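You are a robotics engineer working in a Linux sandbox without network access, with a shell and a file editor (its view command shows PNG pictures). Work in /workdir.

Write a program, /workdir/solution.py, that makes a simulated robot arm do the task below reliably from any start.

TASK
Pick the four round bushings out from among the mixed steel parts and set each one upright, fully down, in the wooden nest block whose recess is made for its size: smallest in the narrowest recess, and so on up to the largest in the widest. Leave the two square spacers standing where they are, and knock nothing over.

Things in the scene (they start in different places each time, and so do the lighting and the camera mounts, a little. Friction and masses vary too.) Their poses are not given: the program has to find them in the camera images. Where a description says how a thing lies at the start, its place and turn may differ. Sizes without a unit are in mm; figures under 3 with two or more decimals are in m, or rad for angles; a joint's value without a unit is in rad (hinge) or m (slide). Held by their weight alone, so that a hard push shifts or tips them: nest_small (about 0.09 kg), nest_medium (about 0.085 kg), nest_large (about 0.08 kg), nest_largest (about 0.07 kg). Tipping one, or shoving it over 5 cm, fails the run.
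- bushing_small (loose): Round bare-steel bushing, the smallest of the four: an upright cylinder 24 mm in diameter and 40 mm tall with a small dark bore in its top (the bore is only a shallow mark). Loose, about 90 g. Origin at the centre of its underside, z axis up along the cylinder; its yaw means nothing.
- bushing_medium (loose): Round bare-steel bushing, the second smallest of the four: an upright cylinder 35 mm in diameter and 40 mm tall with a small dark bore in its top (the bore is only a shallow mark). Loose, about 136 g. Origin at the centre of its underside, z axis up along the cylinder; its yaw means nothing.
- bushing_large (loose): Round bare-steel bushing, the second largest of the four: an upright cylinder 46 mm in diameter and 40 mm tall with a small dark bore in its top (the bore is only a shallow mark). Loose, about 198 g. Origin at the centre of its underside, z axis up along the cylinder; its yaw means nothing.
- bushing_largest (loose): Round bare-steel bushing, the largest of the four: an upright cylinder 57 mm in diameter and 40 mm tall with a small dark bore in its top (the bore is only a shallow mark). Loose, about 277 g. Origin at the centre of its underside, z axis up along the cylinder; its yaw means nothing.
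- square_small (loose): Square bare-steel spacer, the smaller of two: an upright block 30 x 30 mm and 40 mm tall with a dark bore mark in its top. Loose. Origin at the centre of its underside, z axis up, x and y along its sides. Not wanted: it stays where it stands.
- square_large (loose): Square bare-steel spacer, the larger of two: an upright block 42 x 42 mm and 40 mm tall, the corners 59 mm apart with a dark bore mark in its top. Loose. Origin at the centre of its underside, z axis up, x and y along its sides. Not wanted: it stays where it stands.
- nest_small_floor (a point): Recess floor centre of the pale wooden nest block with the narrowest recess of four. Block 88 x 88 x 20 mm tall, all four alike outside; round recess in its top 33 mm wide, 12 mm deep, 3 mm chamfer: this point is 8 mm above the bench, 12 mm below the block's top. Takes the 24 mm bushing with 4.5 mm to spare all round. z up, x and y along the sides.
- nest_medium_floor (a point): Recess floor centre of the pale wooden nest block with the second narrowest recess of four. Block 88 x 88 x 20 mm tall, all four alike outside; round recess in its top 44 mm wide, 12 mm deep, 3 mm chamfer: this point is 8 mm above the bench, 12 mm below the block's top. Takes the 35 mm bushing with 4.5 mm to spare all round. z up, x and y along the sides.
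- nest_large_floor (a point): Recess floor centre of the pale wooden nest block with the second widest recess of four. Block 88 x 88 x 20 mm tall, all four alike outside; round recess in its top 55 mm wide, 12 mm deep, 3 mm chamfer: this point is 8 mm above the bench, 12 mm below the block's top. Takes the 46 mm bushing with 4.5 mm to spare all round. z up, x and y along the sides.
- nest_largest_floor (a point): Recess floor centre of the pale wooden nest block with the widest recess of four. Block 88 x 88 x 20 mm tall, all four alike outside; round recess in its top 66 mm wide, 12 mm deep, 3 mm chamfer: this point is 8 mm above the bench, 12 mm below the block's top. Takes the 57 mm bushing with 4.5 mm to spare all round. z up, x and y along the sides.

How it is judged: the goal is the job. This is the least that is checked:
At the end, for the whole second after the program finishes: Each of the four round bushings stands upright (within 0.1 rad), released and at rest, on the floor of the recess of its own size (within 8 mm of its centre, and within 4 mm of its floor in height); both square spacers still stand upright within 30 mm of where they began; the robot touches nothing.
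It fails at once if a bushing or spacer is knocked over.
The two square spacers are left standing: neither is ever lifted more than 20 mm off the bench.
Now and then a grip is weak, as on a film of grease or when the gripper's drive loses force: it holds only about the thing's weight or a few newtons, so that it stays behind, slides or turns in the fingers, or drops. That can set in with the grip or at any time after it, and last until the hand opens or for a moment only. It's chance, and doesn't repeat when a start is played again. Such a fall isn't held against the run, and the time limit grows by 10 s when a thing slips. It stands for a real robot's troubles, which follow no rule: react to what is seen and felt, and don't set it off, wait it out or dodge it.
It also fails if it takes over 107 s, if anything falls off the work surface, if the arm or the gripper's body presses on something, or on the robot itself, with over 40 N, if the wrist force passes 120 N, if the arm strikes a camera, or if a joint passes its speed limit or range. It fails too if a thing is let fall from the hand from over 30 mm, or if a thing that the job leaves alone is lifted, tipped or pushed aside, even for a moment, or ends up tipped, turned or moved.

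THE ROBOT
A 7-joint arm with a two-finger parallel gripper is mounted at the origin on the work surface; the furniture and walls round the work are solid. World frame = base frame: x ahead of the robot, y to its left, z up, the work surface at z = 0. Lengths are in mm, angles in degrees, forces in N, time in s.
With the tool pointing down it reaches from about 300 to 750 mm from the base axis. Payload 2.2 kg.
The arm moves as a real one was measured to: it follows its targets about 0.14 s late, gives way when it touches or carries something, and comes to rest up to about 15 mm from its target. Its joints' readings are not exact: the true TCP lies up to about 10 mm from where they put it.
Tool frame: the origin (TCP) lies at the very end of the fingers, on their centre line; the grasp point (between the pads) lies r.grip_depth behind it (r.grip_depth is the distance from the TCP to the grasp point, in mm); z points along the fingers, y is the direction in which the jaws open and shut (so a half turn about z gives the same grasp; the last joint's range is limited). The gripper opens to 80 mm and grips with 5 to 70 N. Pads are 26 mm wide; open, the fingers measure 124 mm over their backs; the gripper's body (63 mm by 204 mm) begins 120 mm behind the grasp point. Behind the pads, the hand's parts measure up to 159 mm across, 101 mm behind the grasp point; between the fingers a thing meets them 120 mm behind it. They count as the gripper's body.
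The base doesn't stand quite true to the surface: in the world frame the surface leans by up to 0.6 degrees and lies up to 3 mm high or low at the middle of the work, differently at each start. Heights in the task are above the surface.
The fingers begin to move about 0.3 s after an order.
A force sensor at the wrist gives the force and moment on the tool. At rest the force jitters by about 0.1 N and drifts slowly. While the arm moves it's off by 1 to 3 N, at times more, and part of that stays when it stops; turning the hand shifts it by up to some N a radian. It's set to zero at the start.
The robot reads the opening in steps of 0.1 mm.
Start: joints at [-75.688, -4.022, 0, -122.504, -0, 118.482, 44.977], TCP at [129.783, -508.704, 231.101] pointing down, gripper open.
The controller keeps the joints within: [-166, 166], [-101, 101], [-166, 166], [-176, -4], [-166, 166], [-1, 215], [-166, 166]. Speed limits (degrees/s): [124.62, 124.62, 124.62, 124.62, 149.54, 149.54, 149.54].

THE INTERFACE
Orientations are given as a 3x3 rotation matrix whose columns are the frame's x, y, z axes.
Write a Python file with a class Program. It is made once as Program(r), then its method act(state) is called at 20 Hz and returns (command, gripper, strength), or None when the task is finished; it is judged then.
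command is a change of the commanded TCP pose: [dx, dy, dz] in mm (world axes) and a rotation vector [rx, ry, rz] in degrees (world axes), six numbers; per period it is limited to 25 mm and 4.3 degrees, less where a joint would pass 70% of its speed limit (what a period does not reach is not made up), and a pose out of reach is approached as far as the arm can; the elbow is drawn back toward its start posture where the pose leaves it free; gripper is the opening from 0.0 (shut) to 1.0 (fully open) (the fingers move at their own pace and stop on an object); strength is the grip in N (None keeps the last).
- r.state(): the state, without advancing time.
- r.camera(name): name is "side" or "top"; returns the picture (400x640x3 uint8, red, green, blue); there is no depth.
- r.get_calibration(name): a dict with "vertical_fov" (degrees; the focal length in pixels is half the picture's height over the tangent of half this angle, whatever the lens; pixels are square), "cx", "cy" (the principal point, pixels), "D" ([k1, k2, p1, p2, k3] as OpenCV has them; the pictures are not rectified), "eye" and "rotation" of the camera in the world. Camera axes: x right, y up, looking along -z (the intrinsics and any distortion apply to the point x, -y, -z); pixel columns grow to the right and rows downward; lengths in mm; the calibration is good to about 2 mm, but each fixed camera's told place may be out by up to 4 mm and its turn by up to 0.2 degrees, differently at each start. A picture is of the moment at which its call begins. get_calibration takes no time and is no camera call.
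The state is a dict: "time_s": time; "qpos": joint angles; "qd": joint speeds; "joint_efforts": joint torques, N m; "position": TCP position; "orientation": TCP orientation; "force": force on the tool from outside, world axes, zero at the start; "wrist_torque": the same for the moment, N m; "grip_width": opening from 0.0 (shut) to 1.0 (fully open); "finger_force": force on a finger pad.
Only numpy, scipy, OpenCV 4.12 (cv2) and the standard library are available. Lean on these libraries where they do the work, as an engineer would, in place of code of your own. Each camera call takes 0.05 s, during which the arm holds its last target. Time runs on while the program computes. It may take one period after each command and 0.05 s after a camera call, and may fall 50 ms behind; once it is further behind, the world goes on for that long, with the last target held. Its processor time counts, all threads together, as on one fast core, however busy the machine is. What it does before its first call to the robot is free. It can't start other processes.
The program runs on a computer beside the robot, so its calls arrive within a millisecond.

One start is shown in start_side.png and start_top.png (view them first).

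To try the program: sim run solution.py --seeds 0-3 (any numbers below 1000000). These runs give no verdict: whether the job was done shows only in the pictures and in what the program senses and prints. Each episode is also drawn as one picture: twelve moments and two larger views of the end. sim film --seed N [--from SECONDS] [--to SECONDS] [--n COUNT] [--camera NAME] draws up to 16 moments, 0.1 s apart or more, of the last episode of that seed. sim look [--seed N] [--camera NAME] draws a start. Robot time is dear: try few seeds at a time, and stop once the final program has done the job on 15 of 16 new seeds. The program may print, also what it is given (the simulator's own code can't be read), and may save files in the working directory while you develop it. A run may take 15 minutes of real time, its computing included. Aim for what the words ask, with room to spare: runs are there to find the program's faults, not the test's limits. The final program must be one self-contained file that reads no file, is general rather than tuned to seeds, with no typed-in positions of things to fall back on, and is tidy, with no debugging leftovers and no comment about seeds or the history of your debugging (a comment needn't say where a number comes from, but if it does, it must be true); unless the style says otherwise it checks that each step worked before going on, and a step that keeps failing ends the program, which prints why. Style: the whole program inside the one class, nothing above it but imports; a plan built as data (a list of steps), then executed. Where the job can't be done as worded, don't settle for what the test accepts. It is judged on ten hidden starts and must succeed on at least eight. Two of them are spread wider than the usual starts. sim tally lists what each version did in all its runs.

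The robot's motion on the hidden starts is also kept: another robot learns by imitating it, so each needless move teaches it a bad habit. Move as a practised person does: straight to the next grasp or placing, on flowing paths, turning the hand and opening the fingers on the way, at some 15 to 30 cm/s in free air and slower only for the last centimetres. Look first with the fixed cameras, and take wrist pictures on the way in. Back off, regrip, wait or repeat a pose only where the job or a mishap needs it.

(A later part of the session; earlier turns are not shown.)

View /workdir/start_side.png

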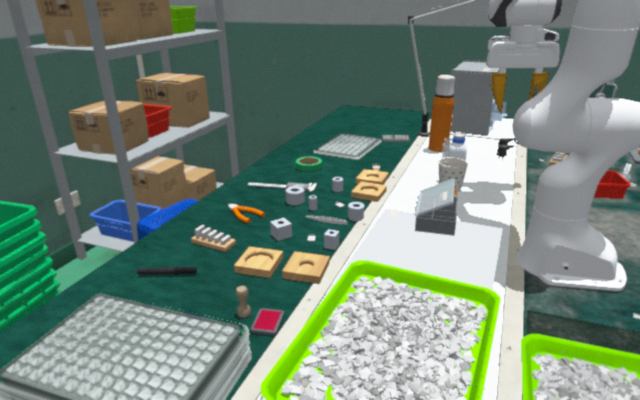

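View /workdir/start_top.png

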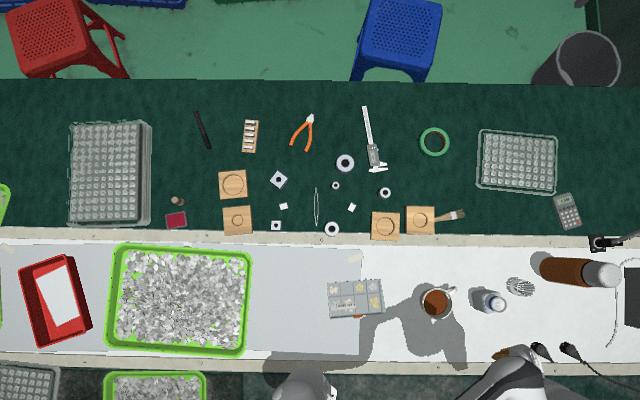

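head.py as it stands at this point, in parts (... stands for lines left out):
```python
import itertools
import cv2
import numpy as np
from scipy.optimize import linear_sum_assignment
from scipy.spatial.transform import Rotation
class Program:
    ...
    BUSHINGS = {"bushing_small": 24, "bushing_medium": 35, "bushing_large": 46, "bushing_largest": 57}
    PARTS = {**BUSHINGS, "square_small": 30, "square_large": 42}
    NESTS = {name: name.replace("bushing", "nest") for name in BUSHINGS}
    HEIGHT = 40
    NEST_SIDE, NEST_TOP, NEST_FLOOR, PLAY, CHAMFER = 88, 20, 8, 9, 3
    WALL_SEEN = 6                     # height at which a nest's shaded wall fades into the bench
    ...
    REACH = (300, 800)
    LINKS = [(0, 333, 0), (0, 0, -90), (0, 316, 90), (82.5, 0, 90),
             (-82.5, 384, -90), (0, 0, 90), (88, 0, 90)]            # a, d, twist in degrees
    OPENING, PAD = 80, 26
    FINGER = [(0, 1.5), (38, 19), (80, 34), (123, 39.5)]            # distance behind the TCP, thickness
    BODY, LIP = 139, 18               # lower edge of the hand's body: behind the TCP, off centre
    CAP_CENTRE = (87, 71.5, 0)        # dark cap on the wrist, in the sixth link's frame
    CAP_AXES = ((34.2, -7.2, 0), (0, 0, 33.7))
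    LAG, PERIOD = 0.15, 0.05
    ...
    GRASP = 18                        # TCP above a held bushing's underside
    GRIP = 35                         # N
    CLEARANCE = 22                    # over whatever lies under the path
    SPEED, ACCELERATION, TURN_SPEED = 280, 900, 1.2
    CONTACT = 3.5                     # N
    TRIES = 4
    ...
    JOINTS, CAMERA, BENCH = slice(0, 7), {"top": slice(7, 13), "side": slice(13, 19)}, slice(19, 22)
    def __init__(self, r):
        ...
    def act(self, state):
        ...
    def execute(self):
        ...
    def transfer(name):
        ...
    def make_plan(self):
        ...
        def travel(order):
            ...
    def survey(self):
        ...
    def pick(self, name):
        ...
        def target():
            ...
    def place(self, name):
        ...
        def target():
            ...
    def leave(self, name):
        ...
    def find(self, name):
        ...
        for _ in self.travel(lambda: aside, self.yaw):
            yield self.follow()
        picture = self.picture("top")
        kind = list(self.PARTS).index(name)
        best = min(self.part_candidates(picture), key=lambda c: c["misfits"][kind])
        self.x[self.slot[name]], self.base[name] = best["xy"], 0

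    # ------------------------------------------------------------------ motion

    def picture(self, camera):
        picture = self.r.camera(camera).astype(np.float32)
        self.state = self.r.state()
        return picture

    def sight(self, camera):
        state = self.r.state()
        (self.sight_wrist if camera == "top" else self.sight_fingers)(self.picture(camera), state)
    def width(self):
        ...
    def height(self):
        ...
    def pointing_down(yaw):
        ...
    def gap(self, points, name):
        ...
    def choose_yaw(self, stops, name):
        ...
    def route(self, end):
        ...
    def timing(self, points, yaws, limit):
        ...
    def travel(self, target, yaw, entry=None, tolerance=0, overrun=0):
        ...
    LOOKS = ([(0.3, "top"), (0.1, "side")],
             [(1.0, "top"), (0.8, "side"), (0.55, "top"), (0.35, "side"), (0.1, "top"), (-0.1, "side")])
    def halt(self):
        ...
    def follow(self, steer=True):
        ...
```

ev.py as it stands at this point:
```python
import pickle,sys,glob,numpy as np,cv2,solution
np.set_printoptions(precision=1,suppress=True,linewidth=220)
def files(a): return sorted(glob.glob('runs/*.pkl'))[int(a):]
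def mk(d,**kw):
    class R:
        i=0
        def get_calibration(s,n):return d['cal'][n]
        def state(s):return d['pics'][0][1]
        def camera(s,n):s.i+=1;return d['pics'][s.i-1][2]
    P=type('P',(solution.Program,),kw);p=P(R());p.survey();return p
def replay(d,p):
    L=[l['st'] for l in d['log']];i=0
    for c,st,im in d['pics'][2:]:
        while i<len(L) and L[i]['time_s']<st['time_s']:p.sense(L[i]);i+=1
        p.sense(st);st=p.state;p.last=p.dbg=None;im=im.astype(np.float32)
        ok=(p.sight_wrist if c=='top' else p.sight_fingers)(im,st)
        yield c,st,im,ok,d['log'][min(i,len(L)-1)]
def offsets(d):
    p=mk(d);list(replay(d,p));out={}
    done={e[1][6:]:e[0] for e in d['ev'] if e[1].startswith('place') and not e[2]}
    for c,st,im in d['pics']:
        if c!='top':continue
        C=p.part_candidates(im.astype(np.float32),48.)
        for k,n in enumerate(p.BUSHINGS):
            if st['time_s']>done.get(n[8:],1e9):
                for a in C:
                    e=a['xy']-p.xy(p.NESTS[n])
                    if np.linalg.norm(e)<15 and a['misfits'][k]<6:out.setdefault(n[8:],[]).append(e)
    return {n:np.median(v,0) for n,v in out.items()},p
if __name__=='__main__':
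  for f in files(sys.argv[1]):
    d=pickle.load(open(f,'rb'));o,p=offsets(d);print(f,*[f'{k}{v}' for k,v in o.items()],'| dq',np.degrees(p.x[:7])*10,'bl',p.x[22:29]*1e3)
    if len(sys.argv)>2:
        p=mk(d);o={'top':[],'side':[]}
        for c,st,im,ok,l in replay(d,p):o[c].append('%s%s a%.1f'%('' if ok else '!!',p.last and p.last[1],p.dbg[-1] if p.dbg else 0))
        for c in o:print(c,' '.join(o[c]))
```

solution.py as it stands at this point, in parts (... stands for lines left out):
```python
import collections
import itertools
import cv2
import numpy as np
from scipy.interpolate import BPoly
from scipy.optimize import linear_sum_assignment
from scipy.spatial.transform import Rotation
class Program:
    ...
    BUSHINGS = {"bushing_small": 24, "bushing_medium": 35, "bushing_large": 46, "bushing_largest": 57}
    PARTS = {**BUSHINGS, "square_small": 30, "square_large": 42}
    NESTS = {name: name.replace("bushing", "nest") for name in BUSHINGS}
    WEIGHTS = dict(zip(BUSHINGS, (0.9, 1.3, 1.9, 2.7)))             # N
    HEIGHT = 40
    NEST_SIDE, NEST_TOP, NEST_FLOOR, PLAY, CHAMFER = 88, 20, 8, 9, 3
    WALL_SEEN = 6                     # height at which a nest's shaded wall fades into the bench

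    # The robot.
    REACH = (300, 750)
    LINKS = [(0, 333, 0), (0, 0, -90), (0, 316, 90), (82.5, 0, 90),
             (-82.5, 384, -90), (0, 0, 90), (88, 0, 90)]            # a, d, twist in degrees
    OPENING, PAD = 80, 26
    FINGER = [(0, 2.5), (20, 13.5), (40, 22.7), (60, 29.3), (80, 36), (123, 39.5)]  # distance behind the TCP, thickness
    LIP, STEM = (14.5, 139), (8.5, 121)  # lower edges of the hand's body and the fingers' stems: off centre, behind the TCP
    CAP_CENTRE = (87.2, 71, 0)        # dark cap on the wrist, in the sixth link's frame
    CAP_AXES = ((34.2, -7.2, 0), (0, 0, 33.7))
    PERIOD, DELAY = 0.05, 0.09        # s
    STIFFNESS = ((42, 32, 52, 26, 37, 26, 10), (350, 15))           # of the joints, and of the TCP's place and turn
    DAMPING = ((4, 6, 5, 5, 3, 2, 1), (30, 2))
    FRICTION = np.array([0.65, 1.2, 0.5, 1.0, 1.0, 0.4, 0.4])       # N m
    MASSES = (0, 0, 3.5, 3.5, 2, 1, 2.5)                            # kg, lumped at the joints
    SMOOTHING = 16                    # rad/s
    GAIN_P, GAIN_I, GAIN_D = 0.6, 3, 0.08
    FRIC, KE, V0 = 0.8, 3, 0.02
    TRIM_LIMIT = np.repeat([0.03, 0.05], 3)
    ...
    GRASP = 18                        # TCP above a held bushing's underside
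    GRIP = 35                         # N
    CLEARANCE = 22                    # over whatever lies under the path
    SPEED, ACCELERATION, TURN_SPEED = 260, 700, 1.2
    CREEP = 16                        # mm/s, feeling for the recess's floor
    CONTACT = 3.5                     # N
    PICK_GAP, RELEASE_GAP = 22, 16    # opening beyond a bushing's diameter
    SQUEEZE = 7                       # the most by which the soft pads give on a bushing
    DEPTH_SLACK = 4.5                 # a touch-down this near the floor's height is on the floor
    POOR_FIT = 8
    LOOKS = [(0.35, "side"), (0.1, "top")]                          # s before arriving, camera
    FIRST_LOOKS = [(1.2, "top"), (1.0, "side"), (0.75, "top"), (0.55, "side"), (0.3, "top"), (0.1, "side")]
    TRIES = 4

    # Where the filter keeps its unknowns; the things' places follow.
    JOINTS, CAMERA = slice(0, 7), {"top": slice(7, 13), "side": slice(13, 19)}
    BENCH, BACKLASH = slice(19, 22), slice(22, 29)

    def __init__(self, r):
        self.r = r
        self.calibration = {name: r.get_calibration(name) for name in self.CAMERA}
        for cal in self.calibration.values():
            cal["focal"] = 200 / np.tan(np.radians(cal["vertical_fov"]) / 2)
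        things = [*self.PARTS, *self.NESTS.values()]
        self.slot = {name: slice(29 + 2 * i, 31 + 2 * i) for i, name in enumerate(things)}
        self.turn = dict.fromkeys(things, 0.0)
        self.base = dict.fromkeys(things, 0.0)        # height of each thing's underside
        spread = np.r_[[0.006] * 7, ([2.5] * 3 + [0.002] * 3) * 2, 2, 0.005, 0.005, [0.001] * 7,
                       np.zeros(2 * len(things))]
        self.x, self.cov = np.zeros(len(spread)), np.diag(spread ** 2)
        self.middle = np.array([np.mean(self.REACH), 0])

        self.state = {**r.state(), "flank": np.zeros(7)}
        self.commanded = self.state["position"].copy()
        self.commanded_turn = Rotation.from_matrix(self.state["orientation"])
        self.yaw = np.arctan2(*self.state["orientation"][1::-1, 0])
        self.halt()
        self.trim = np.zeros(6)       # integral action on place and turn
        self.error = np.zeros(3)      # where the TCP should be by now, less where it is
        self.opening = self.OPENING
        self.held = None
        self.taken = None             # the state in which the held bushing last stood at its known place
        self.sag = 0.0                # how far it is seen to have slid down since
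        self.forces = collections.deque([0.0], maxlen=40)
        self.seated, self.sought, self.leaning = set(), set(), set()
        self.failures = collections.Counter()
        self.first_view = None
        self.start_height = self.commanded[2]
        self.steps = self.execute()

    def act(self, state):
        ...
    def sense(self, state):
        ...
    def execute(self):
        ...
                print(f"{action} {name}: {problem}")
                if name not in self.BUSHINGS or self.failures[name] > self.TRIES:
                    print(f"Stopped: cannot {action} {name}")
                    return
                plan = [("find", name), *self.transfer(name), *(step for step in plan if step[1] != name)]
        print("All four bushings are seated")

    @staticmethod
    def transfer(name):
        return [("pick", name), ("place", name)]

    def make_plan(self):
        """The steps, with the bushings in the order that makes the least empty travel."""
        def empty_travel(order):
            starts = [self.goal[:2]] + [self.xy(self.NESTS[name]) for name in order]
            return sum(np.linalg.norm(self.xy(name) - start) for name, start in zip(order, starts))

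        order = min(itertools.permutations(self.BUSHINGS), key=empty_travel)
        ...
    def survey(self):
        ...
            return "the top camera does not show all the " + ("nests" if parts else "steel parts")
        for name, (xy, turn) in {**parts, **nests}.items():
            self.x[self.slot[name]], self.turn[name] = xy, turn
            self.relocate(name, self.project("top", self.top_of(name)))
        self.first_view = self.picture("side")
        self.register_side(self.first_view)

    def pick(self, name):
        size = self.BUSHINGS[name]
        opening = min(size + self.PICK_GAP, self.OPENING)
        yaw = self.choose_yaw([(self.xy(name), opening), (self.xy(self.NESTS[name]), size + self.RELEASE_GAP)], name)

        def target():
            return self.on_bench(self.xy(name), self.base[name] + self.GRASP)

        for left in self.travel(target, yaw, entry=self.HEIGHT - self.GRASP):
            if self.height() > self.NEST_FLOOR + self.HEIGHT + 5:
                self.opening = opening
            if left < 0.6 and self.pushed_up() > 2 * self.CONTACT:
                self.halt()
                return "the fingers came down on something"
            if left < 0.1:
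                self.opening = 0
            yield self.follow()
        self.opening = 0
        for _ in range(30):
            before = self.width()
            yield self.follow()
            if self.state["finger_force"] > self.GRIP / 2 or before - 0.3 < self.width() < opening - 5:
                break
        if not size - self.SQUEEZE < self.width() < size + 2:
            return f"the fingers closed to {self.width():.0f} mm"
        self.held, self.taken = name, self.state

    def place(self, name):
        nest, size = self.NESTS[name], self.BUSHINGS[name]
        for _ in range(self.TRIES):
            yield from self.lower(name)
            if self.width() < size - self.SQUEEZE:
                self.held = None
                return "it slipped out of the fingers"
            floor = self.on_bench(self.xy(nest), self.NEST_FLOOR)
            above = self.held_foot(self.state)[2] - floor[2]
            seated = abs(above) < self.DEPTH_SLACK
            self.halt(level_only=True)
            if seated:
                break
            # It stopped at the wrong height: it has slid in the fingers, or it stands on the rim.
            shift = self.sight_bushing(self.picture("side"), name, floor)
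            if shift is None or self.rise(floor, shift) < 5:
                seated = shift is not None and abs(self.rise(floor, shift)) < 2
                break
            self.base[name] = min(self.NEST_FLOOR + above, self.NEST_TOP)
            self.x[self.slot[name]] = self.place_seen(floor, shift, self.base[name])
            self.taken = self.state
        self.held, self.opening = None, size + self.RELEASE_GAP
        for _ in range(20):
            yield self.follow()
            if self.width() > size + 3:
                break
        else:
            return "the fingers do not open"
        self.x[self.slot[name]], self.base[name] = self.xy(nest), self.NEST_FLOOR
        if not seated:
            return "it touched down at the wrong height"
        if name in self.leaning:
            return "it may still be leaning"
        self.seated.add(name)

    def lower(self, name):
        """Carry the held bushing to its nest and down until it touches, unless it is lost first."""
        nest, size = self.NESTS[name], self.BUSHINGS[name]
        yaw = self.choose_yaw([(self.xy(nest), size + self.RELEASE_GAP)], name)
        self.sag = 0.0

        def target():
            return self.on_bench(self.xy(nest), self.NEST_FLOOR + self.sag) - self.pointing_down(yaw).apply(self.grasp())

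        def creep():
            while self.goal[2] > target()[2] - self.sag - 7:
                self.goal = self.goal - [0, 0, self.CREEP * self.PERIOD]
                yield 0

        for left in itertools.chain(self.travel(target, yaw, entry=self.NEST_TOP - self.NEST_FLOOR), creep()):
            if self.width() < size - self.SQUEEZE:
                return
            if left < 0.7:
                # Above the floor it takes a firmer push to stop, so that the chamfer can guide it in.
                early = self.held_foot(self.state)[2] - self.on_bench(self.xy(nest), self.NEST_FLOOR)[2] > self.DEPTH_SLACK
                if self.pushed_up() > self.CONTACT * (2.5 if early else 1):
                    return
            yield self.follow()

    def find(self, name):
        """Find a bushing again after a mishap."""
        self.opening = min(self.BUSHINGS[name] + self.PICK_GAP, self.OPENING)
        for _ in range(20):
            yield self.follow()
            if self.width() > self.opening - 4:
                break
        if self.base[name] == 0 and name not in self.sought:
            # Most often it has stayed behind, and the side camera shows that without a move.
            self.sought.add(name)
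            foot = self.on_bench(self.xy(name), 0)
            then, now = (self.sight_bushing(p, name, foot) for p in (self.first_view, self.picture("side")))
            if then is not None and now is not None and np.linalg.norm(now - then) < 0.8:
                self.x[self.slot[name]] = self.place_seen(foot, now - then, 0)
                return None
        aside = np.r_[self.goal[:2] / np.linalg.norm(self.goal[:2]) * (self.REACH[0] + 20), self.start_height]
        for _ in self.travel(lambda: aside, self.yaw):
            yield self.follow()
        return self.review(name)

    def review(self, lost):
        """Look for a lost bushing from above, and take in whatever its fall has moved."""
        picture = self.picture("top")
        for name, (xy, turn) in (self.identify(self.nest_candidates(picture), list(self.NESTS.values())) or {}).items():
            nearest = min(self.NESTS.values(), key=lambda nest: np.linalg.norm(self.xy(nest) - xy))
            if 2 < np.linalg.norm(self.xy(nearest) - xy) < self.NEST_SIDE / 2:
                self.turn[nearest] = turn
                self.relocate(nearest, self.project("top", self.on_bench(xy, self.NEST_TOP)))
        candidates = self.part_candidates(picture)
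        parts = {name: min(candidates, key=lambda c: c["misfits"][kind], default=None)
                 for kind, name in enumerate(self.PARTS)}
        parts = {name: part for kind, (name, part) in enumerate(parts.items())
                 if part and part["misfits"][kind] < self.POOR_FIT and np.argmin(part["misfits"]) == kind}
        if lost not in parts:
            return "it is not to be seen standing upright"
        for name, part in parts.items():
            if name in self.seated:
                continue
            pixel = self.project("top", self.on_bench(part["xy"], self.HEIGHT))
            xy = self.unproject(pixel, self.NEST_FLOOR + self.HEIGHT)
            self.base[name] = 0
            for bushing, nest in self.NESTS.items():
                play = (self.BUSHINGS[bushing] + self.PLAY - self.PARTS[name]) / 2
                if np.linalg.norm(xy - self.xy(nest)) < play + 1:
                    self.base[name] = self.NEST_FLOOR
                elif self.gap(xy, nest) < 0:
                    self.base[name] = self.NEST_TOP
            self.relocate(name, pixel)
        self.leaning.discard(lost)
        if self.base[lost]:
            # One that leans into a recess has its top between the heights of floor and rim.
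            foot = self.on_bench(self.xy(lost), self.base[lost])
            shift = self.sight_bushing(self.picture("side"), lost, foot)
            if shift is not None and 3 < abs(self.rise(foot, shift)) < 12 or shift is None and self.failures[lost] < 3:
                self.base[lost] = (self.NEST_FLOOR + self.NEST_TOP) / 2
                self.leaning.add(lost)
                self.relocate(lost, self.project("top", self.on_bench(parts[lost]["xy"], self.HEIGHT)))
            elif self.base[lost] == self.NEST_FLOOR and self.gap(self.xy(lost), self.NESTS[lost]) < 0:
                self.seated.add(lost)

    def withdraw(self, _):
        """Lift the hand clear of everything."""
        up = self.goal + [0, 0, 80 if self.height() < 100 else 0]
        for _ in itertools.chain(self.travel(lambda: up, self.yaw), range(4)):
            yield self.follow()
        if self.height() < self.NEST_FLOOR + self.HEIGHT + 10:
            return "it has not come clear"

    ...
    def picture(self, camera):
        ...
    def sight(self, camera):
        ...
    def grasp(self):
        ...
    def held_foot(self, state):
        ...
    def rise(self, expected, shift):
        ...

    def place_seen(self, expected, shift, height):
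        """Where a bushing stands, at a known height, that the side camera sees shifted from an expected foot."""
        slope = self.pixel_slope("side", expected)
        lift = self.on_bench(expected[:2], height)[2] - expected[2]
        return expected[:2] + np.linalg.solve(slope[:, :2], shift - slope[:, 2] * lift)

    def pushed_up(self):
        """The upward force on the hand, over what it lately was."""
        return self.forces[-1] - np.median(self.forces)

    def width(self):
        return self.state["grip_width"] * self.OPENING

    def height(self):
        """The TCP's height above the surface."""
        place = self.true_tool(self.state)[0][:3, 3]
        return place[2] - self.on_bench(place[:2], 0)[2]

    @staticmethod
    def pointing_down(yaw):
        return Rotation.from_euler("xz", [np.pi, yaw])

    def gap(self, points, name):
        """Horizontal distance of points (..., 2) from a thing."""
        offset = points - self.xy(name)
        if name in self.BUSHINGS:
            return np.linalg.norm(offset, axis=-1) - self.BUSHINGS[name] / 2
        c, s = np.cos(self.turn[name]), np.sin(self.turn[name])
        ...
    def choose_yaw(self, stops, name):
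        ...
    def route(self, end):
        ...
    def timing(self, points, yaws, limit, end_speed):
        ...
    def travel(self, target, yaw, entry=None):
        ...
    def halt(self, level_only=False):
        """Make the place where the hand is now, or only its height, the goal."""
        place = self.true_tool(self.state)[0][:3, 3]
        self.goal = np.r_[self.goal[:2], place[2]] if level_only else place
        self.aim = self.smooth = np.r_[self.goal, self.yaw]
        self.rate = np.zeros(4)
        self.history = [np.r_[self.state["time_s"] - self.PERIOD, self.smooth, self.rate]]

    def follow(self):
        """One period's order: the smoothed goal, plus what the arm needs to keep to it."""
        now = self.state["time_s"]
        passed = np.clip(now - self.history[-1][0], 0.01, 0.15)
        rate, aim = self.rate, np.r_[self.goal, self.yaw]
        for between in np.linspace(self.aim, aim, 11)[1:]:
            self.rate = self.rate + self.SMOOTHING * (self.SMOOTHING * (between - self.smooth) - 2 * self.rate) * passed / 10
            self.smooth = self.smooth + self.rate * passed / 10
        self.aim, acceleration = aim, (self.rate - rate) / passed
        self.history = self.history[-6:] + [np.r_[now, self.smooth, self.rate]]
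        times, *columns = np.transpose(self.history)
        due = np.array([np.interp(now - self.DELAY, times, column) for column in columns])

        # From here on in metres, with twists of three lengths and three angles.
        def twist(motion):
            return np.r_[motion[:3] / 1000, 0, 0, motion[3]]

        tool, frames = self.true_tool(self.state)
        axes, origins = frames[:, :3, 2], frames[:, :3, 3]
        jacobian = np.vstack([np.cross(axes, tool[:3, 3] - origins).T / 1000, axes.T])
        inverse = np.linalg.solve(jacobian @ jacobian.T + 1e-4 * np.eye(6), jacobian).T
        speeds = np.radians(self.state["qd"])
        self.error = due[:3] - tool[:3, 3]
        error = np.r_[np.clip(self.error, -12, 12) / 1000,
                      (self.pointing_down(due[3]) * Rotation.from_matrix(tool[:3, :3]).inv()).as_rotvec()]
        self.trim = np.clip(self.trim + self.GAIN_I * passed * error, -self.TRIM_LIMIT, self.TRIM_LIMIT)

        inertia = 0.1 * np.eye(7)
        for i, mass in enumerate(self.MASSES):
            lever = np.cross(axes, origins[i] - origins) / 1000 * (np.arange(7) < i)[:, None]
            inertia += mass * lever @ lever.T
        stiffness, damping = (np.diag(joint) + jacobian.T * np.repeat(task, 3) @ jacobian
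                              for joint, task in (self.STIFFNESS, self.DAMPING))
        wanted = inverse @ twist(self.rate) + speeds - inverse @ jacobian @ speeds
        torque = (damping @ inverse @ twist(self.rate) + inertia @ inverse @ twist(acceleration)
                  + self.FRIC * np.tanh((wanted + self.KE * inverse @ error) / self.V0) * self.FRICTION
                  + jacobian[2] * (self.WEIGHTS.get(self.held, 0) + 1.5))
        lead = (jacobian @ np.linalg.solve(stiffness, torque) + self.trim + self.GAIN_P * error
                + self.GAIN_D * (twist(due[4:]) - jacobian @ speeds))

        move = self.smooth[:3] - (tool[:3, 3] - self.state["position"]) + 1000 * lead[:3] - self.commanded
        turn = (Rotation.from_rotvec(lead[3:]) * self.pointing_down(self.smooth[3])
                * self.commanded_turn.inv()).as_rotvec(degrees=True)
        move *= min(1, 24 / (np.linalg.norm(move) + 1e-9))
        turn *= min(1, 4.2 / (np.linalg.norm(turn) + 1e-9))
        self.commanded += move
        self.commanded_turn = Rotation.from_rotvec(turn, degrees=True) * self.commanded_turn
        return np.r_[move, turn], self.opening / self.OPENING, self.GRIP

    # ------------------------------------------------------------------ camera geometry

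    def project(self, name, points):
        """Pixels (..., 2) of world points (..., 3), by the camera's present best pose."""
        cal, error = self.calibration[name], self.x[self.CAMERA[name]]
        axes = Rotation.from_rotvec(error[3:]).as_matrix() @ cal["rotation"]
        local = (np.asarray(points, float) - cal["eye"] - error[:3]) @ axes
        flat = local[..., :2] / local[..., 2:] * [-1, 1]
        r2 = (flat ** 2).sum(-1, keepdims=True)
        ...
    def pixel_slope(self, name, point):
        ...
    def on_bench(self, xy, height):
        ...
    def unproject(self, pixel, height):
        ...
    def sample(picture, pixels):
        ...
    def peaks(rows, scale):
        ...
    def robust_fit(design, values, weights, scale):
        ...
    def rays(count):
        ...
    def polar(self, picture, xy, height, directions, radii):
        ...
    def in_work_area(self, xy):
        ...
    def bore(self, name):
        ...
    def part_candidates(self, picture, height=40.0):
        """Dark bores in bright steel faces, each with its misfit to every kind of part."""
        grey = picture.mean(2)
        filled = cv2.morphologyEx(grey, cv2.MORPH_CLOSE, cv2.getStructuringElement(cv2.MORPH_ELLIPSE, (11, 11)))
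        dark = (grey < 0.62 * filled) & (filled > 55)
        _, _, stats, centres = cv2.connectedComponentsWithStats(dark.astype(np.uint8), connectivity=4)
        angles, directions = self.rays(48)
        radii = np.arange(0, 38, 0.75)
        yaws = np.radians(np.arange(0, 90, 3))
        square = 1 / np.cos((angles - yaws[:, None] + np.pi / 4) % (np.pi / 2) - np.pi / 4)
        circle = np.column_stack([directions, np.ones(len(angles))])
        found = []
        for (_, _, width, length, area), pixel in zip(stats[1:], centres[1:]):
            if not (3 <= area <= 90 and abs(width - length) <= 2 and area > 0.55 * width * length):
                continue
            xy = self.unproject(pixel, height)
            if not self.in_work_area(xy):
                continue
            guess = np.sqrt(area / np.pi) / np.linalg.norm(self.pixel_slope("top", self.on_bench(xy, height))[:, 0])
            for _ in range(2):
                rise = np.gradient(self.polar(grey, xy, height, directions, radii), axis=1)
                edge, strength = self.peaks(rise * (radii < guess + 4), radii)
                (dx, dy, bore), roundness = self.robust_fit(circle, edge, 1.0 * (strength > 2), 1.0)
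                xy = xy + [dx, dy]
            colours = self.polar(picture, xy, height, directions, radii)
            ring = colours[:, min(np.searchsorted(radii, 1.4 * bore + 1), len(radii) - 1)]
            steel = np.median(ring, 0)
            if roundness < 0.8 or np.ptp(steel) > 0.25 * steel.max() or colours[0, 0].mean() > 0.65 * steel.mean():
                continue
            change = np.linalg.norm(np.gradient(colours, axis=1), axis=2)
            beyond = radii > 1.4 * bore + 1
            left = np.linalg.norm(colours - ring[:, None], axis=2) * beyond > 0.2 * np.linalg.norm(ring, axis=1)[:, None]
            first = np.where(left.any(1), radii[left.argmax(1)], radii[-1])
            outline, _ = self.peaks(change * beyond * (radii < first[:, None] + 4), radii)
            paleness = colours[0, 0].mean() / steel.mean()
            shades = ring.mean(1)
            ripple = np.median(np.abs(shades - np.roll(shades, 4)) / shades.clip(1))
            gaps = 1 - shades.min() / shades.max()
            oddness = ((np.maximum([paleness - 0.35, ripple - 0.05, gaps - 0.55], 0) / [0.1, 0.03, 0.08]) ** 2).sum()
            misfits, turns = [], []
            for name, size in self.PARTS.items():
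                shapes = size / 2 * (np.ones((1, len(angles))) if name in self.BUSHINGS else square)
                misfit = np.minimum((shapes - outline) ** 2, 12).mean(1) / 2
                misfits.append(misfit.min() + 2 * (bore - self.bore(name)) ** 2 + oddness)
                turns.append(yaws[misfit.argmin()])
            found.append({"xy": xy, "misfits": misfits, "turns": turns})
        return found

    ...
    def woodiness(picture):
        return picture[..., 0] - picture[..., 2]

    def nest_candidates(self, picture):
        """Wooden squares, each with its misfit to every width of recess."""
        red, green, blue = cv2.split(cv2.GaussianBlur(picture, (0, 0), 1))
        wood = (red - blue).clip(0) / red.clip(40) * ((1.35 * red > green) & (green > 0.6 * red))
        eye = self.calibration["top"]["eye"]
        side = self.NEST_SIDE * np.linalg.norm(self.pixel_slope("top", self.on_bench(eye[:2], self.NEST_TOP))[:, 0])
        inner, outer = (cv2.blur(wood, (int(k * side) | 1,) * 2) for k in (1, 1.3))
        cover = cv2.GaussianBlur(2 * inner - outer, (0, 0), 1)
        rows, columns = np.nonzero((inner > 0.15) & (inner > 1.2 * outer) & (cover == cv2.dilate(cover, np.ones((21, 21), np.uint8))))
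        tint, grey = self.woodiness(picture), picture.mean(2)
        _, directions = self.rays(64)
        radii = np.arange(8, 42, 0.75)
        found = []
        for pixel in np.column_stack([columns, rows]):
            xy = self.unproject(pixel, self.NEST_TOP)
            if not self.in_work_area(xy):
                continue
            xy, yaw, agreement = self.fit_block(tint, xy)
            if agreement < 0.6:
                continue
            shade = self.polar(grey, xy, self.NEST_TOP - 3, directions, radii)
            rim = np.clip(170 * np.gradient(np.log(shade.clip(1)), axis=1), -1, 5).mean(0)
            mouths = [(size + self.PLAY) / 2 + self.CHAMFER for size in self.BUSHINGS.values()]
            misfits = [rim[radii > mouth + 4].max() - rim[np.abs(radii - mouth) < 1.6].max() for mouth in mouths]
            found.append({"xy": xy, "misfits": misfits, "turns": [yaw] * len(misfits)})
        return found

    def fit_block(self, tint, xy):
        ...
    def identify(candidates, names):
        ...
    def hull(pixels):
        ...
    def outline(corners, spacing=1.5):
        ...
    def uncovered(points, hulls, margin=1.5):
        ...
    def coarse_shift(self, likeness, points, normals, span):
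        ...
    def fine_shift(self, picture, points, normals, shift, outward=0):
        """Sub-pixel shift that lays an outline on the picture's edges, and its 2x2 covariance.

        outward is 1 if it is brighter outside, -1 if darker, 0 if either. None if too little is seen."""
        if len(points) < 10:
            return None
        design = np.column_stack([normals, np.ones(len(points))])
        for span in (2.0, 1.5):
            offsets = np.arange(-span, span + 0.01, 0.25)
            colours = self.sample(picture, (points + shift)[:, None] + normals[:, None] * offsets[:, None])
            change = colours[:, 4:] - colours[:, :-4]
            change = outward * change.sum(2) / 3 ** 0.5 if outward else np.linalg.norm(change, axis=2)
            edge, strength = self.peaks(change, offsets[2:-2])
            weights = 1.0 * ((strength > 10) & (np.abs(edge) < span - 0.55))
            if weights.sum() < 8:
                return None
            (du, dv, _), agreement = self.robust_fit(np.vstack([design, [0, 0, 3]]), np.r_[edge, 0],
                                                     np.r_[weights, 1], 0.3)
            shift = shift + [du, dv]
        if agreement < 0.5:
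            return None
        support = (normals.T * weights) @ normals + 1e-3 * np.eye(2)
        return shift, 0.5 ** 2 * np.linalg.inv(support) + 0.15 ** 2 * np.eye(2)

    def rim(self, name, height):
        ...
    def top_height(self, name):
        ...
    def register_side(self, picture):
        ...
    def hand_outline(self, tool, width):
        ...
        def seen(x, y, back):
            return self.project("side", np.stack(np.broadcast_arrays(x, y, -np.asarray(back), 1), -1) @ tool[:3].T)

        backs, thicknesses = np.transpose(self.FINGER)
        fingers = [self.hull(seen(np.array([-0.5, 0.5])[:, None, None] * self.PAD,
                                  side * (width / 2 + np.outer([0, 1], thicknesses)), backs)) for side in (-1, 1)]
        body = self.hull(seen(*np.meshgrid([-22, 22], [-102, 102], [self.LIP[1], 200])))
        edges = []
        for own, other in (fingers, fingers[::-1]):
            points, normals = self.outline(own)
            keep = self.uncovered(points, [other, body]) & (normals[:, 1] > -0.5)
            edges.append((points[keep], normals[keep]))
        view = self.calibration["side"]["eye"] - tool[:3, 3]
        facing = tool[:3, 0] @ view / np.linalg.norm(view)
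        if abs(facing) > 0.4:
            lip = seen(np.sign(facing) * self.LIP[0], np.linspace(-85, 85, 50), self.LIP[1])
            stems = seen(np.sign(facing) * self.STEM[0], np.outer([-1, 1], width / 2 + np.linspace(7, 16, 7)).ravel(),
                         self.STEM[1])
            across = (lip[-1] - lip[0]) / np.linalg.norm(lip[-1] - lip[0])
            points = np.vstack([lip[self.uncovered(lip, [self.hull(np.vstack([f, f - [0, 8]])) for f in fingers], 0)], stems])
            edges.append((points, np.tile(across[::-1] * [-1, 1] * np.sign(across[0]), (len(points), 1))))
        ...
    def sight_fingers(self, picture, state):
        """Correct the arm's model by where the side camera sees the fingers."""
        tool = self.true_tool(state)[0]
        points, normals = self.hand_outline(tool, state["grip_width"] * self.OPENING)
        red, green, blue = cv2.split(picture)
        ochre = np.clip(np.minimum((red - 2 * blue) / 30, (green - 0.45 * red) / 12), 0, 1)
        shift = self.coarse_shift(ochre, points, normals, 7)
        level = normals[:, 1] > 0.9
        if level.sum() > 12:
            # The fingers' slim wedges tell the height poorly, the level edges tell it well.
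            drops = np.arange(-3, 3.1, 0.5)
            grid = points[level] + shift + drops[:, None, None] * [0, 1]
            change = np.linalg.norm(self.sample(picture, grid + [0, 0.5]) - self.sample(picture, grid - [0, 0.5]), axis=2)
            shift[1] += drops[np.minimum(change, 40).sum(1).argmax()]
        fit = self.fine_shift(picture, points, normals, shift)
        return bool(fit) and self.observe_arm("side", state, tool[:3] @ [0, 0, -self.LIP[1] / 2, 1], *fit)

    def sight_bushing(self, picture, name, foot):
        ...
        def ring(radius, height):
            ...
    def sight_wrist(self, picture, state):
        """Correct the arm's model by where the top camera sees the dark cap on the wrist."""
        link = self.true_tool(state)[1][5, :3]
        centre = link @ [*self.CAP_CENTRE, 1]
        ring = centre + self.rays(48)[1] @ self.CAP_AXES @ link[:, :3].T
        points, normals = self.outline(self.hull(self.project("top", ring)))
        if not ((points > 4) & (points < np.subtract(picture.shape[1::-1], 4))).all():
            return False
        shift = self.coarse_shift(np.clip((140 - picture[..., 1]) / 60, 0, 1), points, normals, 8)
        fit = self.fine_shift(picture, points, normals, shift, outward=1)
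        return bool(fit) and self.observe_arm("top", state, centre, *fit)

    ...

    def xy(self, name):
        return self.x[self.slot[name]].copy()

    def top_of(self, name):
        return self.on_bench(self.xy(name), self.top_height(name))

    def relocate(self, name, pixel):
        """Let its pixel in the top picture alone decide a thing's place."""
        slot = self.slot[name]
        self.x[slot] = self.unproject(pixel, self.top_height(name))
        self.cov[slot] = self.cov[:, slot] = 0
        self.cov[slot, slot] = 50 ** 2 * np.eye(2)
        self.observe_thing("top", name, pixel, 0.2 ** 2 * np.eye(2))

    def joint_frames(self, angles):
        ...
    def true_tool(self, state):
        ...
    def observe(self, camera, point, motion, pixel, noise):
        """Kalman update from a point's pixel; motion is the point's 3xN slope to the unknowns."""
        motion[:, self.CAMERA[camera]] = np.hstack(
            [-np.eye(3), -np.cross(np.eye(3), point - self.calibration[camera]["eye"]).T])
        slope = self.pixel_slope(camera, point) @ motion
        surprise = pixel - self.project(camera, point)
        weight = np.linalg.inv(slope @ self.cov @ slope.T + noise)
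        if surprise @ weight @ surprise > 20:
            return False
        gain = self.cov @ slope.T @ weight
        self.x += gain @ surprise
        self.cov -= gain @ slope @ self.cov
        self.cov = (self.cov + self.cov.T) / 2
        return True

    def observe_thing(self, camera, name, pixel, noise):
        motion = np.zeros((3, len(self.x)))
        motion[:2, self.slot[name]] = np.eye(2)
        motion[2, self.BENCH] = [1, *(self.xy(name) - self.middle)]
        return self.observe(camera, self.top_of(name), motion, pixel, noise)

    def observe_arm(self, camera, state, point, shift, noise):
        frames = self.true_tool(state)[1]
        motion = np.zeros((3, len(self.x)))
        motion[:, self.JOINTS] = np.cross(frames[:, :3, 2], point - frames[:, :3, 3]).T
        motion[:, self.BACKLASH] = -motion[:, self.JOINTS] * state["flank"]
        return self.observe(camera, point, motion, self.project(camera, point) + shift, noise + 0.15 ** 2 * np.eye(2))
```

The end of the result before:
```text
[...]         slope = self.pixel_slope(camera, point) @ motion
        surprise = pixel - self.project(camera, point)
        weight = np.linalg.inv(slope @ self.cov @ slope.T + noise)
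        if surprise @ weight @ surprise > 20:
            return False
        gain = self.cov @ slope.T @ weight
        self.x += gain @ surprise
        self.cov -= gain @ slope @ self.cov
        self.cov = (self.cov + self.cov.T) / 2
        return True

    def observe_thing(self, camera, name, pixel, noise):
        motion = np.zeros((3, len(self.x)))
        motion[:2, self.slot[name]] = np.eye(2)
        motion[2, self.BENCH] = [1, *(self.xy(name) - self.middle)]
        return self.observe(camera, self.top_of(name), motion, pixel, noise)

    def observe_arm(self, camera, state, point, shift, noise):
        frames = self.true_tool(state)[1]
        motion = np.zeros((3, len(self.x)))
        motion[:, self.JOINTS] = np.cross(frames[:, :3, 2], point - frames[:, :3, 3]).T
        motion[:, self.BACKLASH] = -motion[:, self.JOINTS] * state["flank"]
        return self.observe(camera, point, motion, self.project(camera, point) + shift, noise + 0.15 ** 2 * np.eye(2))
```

```bash
cd /workdir; python3 - <<'E'
s=open('solution.py').read()
def rep(a,b):
    global s
    assert a in s,a
    s=s.replace(a,b)
a=s.index("    # The robot.");b=s.index("    # Where the filter keeps")
s=s[:a]+'''    # The robot's shape.
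    REACH = (300, 750)
    LINKS = [(0, 333, 0), (0, 0, -90), (0, 316, 90), (82.5, 0, 90),
             (-82.5, 384, -90), (0, 0, 90), (88, 0, 90)]            # a, d, twist in degrees
    OPENING, PAD = 80, 26
    # A finger's thickness at distances behind the TCP.
    FINGER = [(0, 2.5), (20, 13.5), (40, 22.7), (60, 29.3), (80, 36), (123, 39.5)]
    # Lower edges of the hand's body and of the fingers' stems: off centre, and behind the TCP.
    LIP, STEM = (14.5, 139), (8.5, 121)
    # The dark cap on the wrist, in the sixth link's frame.
    CAP_CENTRE, CAP_AXES = (87.2, 71, 0), ((34.2, -7.2, 0), (0, 0, 33.7))

    # The robot's response, in SI units. Stiffness and damping: of the joints, and of the TCP's place and turn.
    PERIOD, DELAY = 0.05, 0.09
    STIFFNESS = ((42, 32, 52, 26, 37, 26, 10), (350, 15))
    DAMPING = ((4, 6, 5, 5, 3, 2, 1), (30, 2))
    FRICTION = (0.52, 0.96, 0.4, 0.8, 0.8, 0.32, 0.32)              # the part that is made up for
    MASSES = (0, 0, 3.5, 3.5, 2, 1, 2.5)                            # lumped at the joints
    DROOP = 1.5                                                     # load that the empty hand acts as
    SMOOTHING = 16
    GAIN_P, GAIN_I, GAIN_D = 0.6, 3, 0.08
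    TRIM_LIMIT = np.repeat([0.03, 0.05], 3)

    # The work.
    GRASP = 18                        # TCP above a held bushing's underside
    GRIP, CONTACT = 35, 3.5           # N
    CLEARANCE = 22                    # over whatever lies under the path
    SPEED, ACCELERATION, TURN_SPEED = 260, 700, 1.2
    CREEP = 16                        # speed while feeling for the recess's floor
    PICK_GAP, RELEASE_GAP = 22, 16    # opening beyond a bushing's diameter
    SQUEEZE = 7                       # the most by which the soft pads give on a bushing
    DEPTH_SLACK = 4.5                 # a touch-down this near the floor's height is on the floor
    POOR_FIT = 8                      # misfit beyond which a candidate is not the part
    TRIES = 4
    # Pictures on the way in: seconds before arriving over the target, and the camera.
    LOOKS = [(0.35, "side"), (0.1, "top")]
    FIRST_LOOKS = [(1.2, "top"), (1.0, "side"), (0.75, "top"), (0.55, "side"), (0.3, "top"), (0.1, "side")]

'''+s[b:]
rep('''            if self.width() < size - self.SQUEEZE:
                self.held = None''','''            if self.grip_lost():
                self.held = None''')
rep('''            if self.width() < size - self.SQUEEZE:
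                return
''','''            if self.grip_lost():
                return
''')
rep('''    def pushed_up''','''    def grip_lost(self):
        return self.width() < self.BUSHINGS[self.held] - 1.5 * self.SQUEEZE

    def pushed_up''')
rep('''            return self.on_bench(self.xy(nest), self.NEST_FLOOR + self.sag) - self.pointing_down(yaw).apply(self.grasp())
''','''            return self.floor_of(name) + [0, 0, self.sag] - self.pointing_down(yaw).apply(self.grasp())
''')
rep("self.held_foot(self.state)[2] - self.on_bench(self.xy(nest), self.NEST_FLOOR)[2]","self.held_foot(self.state)[2] - self.floor_of(name)[2]")
rep("floor = self.on_bench(self.xy(nest), self.NEST_FLOOR)","floor = self.floor_of(name)")
rep('''    def relocate''','''    def floor_of(self, bushing):
        return self.on_bench(self.xy(self.NESTS[bushing]), self.NEST_FLOOR)

    def relocate''')
rep("# Most often it has stayed behind, and the side camera shows that without a move.","# If it has merely stayed behind, the side camera shows that without a move.")
rep('''    def pick(self, name):
''','''    def pick(self, name):
        """Travel to a bushing and grip its upper half; the width gripped confirms which it is."""
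''')
rep('''    def place(self, name):
''','''    def place(self, name):
        """Set the held bushing into its nest; the height of the touch-down confirms that it is in."""
''')
a=s.index("    def review");b=s.index("    def withdraw")
s=s[:a]+'''    def review(self, lost):
        """Look for a lost bushing from above, and take in whatever its fall has moved."""
        picture = self.picture("top")
        for block in self.nest_candidates(picture):
            nest = min(self.NESTS.values(), key=lambda name: np.linalg.norm(self.xy(name) - block["xy"]))
            if 2 < np.linalg.norm(self.xy(nest) - block["xy"]) < self.NEST_SIDE / 2:
                self.turn[nest] = block["turns"][0]
                self.relocate(nest, self.project("top", self.on_bench(block["xy"], self.NEST_TOP)))
        pixels = {}
        for part in sorted(self.part_candidates(picture), key=lambda part: min(part["misfits"])):
            name = list(self.PARTS)[np.argmin(part["misfits"])]
            if min(part["misfits"]) < self.POOR_FIT and name not in pixels and name not in self.seated:
                pixels[name] = self.project("top", self.on_bench(part["xy"], self.HEIGHT))
                self.base[name] = self.footing(name, pixels[name])
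                self.relocate(name, pixels[name])
        if lost not in pixels:
            return "it is not to be seen standing upright"
        self.leaning.discard(lost)
        if self.base[lost]:
            # One that leans into a recess has its top between the heights of floor and rim.
            foot = self.on_bench(self.xy(lost), self.base[lost])
            shift = self.sight_bushing(self.picture("side"), lost, foot)
            doubtful = self.failures[lost] < 3 if shift is None else 3 < abs(self.rise(foot, shift)) < 12
            if doubtful:
                self.base[lost] = (self.NEST_FLOOR + self.NEST_TOP) / 2
                self.leaning.add(lost)
                self.relocate(lost, pixels[lost])
            elif self.base[lost] == self.NEST_FLOOR and self.gap(self.xy(lost), self.NESTS[lost]) < 0:
                self.seated.add(lost)

    def footing(self, name, pixel):
        """The height that a part seen from above stands on: a recess's floor, a block's top or the bench."""
        xy = self.unproject(pixel, self.NEST_FLOOR + self.HEIGHT)
        for bushing, nest in self.NESTS.items():
            if self.gap(xy, nest) < 0:
                play = (self.BUSHINGS[bushing] + self.PLAY - self.PARTS[name]) / 2
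                return self.NEST_FLOOR if np.linalg.norm(xy - self.xy(nest)) < play + 1 else self.NEST_TOP
        return 0

'''+s[b:]
rep('''    @staticmethod
    def pointing_down''','''    # ------------------------------------------------------------------ motion

    @staticmethod
    def pointing_down''')
a=s.index("    def follow");b=s.index("    # ------------------------------------------------------------------ camera geometry")
s=s[:a]+'''    def follow(self):
        """One period's order: the smoothed goal, plus the lead that the arm needs to keep to it."""
        now = self.state["time_s"]
        passed = np.clip(now - self.history[-1][0], 0.01, 0.15)
        rate, aim = self.rate, np.r_[self.goal, self.yaw]
        for between in np.linspace(self.aim, aim, 11)[1:]:
            pull = self.SMOOTHING * (self.SMOOTHING * (between - self.smooth) - 2 * self.rate)
            self.rate = self.rate + pull * passed / 10
            self.smooth = self.smooth + self.rate * passed / 10
        self.aim = aim
        self.history = self.history[-6:] + [np.r_[now, self.smooth, self.rate]]
        times, *columns = np.transpose(self.history)
        due = np.array([np.interp(now - self.DELAY, times, column) for column in columns])

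        tool, frames = self.true_tool(self.state)
        self.error = due[:3] - tool[:3, 3]
        error = np.r_[np.clip(self.error, -12, 12) / 1000,
                      (self.pointing_down(due[3]) * Rotation.from_matrix(tool[:3, :3]).inv()).as_rotvec()]
        self.trim = np.clip(self.trim + self.GAIN_I * passed * error, -self.TRIM_LIMIT, self.TRIM_LIMIT)
        lead = self.trim + self.lead(tool, frames, error, due[4:], (self.rate - rate) / passed)

        move = self.smooth[:3] - (tool[:3, 3] - self.state["position"]) + 1000 * lead[:3] - self.commanded
        turn = (Rotation.from_rotvec(lead[3:]) * self.pointing_down(self.smooth[3])
                * self.commanded_turn.inv()).as_rotvec(degrees=True)
        move *= min(1, 24 / (np.linalg.norm(move) + 1e-9))
        turn *= min(1, 4.2 / (np.linalg.norm(turn) + 1e-9))
        self.commanded += move
        self.commanded_turn = Rotation.from_rotvec(turn, degrees=True) * self.commanded_turn
        return np.r_[move, turn], self.opening / self.OPENING, self.GRIP

    def lead(self, tool, frames, error, due_rate, acceleration):
        """How far (m, rad) the springy arm's target must run ahead against damping, inertia, friction and load."""
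        def twist(motion):
            return np.r_[motion[:3] / 1000, 0, 0, motion[3]]

        axes, origins = frames[:, :3, 2], frames[:, :3, 3]
        jacobian = np.vstack([np.cross(axes, tool[:3, 3] - origins).T / 1000, axes.T])
        inverse = np.linalg.solve(jacobian @ jacobian.T + 1e-4 * np.eye(6), jacobian).T
        speeds = np.radians(self.state["qd"])
        inertia = 0.1 * np.eye(7)
        for i, mass in enumerate(self.MASSES):
            lever = np.cross(axes, origins[i] - origins) / 1000 * (np.arange(7) < i)[:, None]
            inertia += mass * lever @ lever.T
        stiffness, damping = (np.diag(joint) + jacobian.T * np.repeat(task, 3) @ jacobian
                              for joint, task in (self.STIFFNESS, self.DAMPING))
        elbow_drift = speeds - inverse @ jacobian @ speeds
        sliding = np.tanh((inverse @ (twist(self.rate) + 3 * error) + elbow_drift) / 0.02)
        torque = (damping @ inverse @ twist(self.rate) + inertia @ inverse @ twist(acceleration)
                  + sliding * self.FRICTION + jacobian[2] * (self.WEIGHTS.get(self.held, 0) + self.DROOP))
        return (jacobian @ np.linalg.solve(stiffness, torque) + self.GAIN_P * error
                + self.GAIN_D * (twist(due_rate) - jacobian @ speeds))

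'''+s[b:]
rep('''    @staticmethod
    def woodiness(picture):
        return picture[..., 0] - picture[..., 2]

''','')
rep("self.woodiness(picture)","picture[..., 0] - picture[..., 2]")
rep('''        rows, columns = np.nonzero((inner > 0.15) & (inner > 1.2 * outer) & (cover == cv2.dilate(cover, np.ones((21, 21), np.uint8))))
''','''        summit = cover == cv2.dilate(cover, np.ones((21, 21), np.uint8))
        rows, columns = np.nonzero(summit & (inner > 0.15) & (inner > 1.2 * outer))
''')
rep('''            left = np.linalg.norm(colours - ring[:, None], axis=2) * beyond > 0.2 * np.linalg.norm(ring, axis=1)[:, None]
            first = np.where(left.any(1), radii[left.argmax(1)], radii[-1])
''','''            unlike = np.linalg.norm(colours - ring[:, None], axis=2) > 0.2 * np.linalg.norm(ring, axis=1)[:, None]
            first = np.where((unlike & beyond).any(1), radii[(unlike & beyond).argmax(1)], radii[-1])
''')
rep('''            points = np.vstack([lip[self.uncovered(lip, [self.hull(np.vstack([f, f - [0, 8]])) for f in fingers], 0)], stems])
''','''            roots = [self.hull(np.vstack([finger, finger - [0, 8]])) for finger in fingers]
            points = np.vstack([lip[self.uncovered(lip, roots, 0)], stems])
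''')
rep('''            change = np.linalg.norm(self.sample(picture, grid + [0, 0.5]) - self.sample(picture, grid - [0, 0.5]), axis=2)
            shift[1] += drops[np.minimum(change, 40).sum(1).argmax()]
''','''            change = self.sample(picture, grid + [0, 0.5]) - self.sample(picture, grid - [0, 0.5])
            shift[1] += drops[np.minimum(np.linalg.norm(change, axis=2), 40).sum(1).argmax()]
''')
rep('''        return bool(fit) and self.observe_arm("side", state, tool[:3] @ [0, 0, -self.LIP[1] / 2, 1], *fit)''','''        if fit:
            self.observe_arm("side", state, tool[:3] @ [0, 0, -self.LIP[1] / 2, 1], *fit)''')
rep('''        return bool(fit) and self.observe_arm("top", state, centre, *fit)''','''        if fit:
            self.observe_arm("top", state, centre, *fit)''')
rep("            return False\n","            return\n");rep("        return True\n","");rep("return self.observe(","self.observe(")
rep("self.seated, self.sought, self.leaning = set(), set(), set()","self.seated, self.leaning = set(), set()\n        self.sought = set()           # bushings that the side camera alone has been asked for once")
rep("        self.x, self.cov = np.zeros","        self.x, self.cov = np.zeros")
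rep("    # Where the filter keeps its unknowns; the things' places follow.","    # Where the filter keeps its unknowns in x; the things' places follow.")
open('solution.py','w').write(s)
d=s.replace("        if agreement < 0.5:\n            return None\n        support","        self.dbg=(points+shift,normals,edge,weights,agreement)\n        if agreement < 0.5:\n            return None\n        support").replace("        if surprise @ weight @ surprise > 20:","        self.last=(camera,surprise,surprise@weight@surprise)\n        if surprise @ weight @ surprise > 20:")
open('sol_dbg.py','w').write(d)
e=open('ev.py').read().replace("cv2,solution","cv2,solution,sol_dbg").replace("(solution.Program,)","(sol_dbg.Program,)").replace("        yield c,","        ok=p.last and p.last[2]<20\n        yield c,");open('ev.py','w').write(e)
E
awk 'length>120{print FILENAME": "FNR}' solution.py; cat solution.py devtail.py > dev.py; for s in 37 94 111; do sim run dev.py --seeds $s; done; python3 ev.py -3 v
```

```text
seed 37: ran (26.9 s, 0.25 s of it while the program computed)
  peaks (forces smoothed over 0.04 s; joint_speed as a share of its limit): {'wrist_N': 3.92, 'joint_speed': 0.42}
  printed:
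    7.2 place small bottom-floor [ 0.2 -1.6 -0.3] grasp [-0.7 -0.  18.6] yaw -36 sag 0
    12.9 place large bottom-floor [0.2 1.  1. ] grasp [-0.6 -0.  19.1] yaw -51 sag 0
    18.4 place largest bottom-floor [ 0.6 -0.7 -1. ] grasp [ 0.8 -0.  19.2] yaw -51 sag 0
    24.1 place medium bottom-floor [1.1 0.8 1.1] grasp [-0.4 -0.  19.5] yaw -56 sag 0
    All four bushings are seated
    runs/r13_440600.pkl
seed 37 drawn, picture: /workdir/pics/film_17_37.png
1 run
seed 94: ran (26.58 s, 0.33 s of it while the program computed)
  peaks (forces smoothed over 0.04 s; joint_speed as a share of its limit): {'wrist_N': 3.77, 'joint_speed': 0.46}
  printed:
    7.0 place large bottom-floor [-0.5  0.1  0.4] grasp [ 1.9 -0.  17.2] yaw -76 sag 0
    12.5 place largest bottom-floor [ 0.8 -1.  -0.3] grasp [-0.7 -0.  19.2] yaw -76 sag 0
    17.4 place medium bottom-floor [ 0.2 -0.1  0. ] grasp [-0.1 -0.  19.3] yaw -76 sag 0
    23.7 place small bottom-floor [0.7 1.6 0.5] grasp [ 0.3 -0.  19.1] yaw -76 sag 0
    All four bushings are seated
    runs/r14_411799.pkl
seed 94 drawn, picture: /workdir/pics/film_18_94.png
1 run
seed 111: ran (27.43 s, 0.33 s of it while the program computed)
  peaks (forces smoothed over 0.04 s; joint_speed as a share of its limit): {'wrist_N': 4.33, 'joint_speed': 0.47}
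  printed:
    7.4 place largest bottom-floor [ 0.1 -1.  -0.9] grasp [-1.7 -0.  18.7] yaw -76 sag 0
    13.2 place medium bottom-floor [0.6 1.1 1.2] grasp [-0.5 -0.  19.4] yaw -76 sag 0
    18.4 place large bottom-floor [-0.3 -0.6 -0.1] grasp [-0.2 -0.  19.4] yaw -76 sag 0
    24.5 place small bottom-floor [0.9 1.2 1.1] grasp [ 0.1 -0.  19.1] yaw -76 sag 0
    All four bushings are seated
    runs/r15_442699.pkl
seed 111 drawn, picture: /workdir/pics/film_19_111.png
1 run
runs/r13_440600.pkl small[ 1.5 -2.4] large[0.6 1.1] largest[ 1.4 -1. ] | dq [-1.3  2.8 -3.3 -0.7 -3.6 -3.2  0. ] bl [-0.1 -0.1  0.1  0.1 -0.1  0.1 -0. ]
top [ 1.6 -1.3] a0.9 [ 0.5 -0.2] a0.8 [-0.1 -0.1] a0.9 [-0.2 -0.6] a0.9 [-0.2 -0.1] a1.0 [-0.2  0.1] a1.0 [-0.2  0. ] a1.0 [-0.2  0.1] a1.0 [0.1 0.1] a1.0 [-0.2  0.1] a0.9 [-0.  0.] a1.0
side !!None a0.3 !!None a0.3 [ 1.  -0.3] a0.9 [-0.3  0.1] a0.8 [ 0.1 -0.2] a0.8 [0.4 0.1] a0.9 [0.1 0. ] a0.9 [ 0.1 -0.2] a0.8 [ 0.  -0.2] a0.9 [0.1 0.1] a0.9 [0.1 0. ] a0.9
runs/r14_411799.pkl large[-1.8 -0.5] largest[ 0.4 -1.9] medium[-0.3 -0.4] | dq [-0.9  3.6 -4.2 -2.2 -2.4  0.9 -0. ] bl [ 0.6  0.   0.9  0.8 -0.1 -0.3  0. ]
top [2.2 0.4] a0.9 [ 0.1 -0.1] a0.9 [-0.  -0.1] a0.9 [-0.4  0. ] a1.0 [0.1 0. ] a1.0 [ 0.3 -0.5] a1.0 [ 0.5 -0. ] a1.0 [-0.1 -0.2] a1.0 [ 0.1 -0.5] a0.9 [-0.1 -0.2] a0.9 [-0.1 -0.5] a0.9
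side [0.8 0.9] a0.7 [ 0.3 -0.1] a0.7 [-0.1 -0.5] a0.7 [-0.1  0.8] a0.8 [0.  0.5] a0.7 [-0.4 -0. ] a0.9 [-0.1  0.4] a0.6 [-0.2 -0.4] a0.8 [-0.7 -0.6] a0.7 [-0.3  0.3] a0.8 [-0.5 -0.1] a0.8
runs/r15_442699.pkl largest[ 0.2 -1.4] medium[0.6 0.3] large[-0.4 -0.6] | dq [-2.7  2.6 -3.7 -1.8 -4.  -3.   0. ] bl [ 0.  -0.1 -0.1 -0.2 -0.2  0.1 -0. ]
top [2.1 1.3] a0.9 [ 0.2 -0.4] a0.9 [-0.1 -0.2] a1.0 [0.  0.3] a1.0 [-0.2  0. ] a0.9 [-0.1 -0. ] a1.0 [-0.1 -0. ] a1.0 [-0.  -0.2] a0.9 [-0.1  0.1] a0.9 [ 0.1 -0. ] a0.9 [-0.2 -0. ] a1.0
side [1.7 2.2] a0.8 [ 0.1 -0.4] a0.7 [0.2 0.1] a0.8 [-0.2 -0.1] a0.7 [ 0.  -0.6] a0.8 [-0.   0.1] a0.8 [0.  0.2] a0.8 [ 0.  -0.1] a0.9 [-0.2 -0.1] a0.9 [0.  0.1] a0.8 [0.1 0. ] a0.9
```

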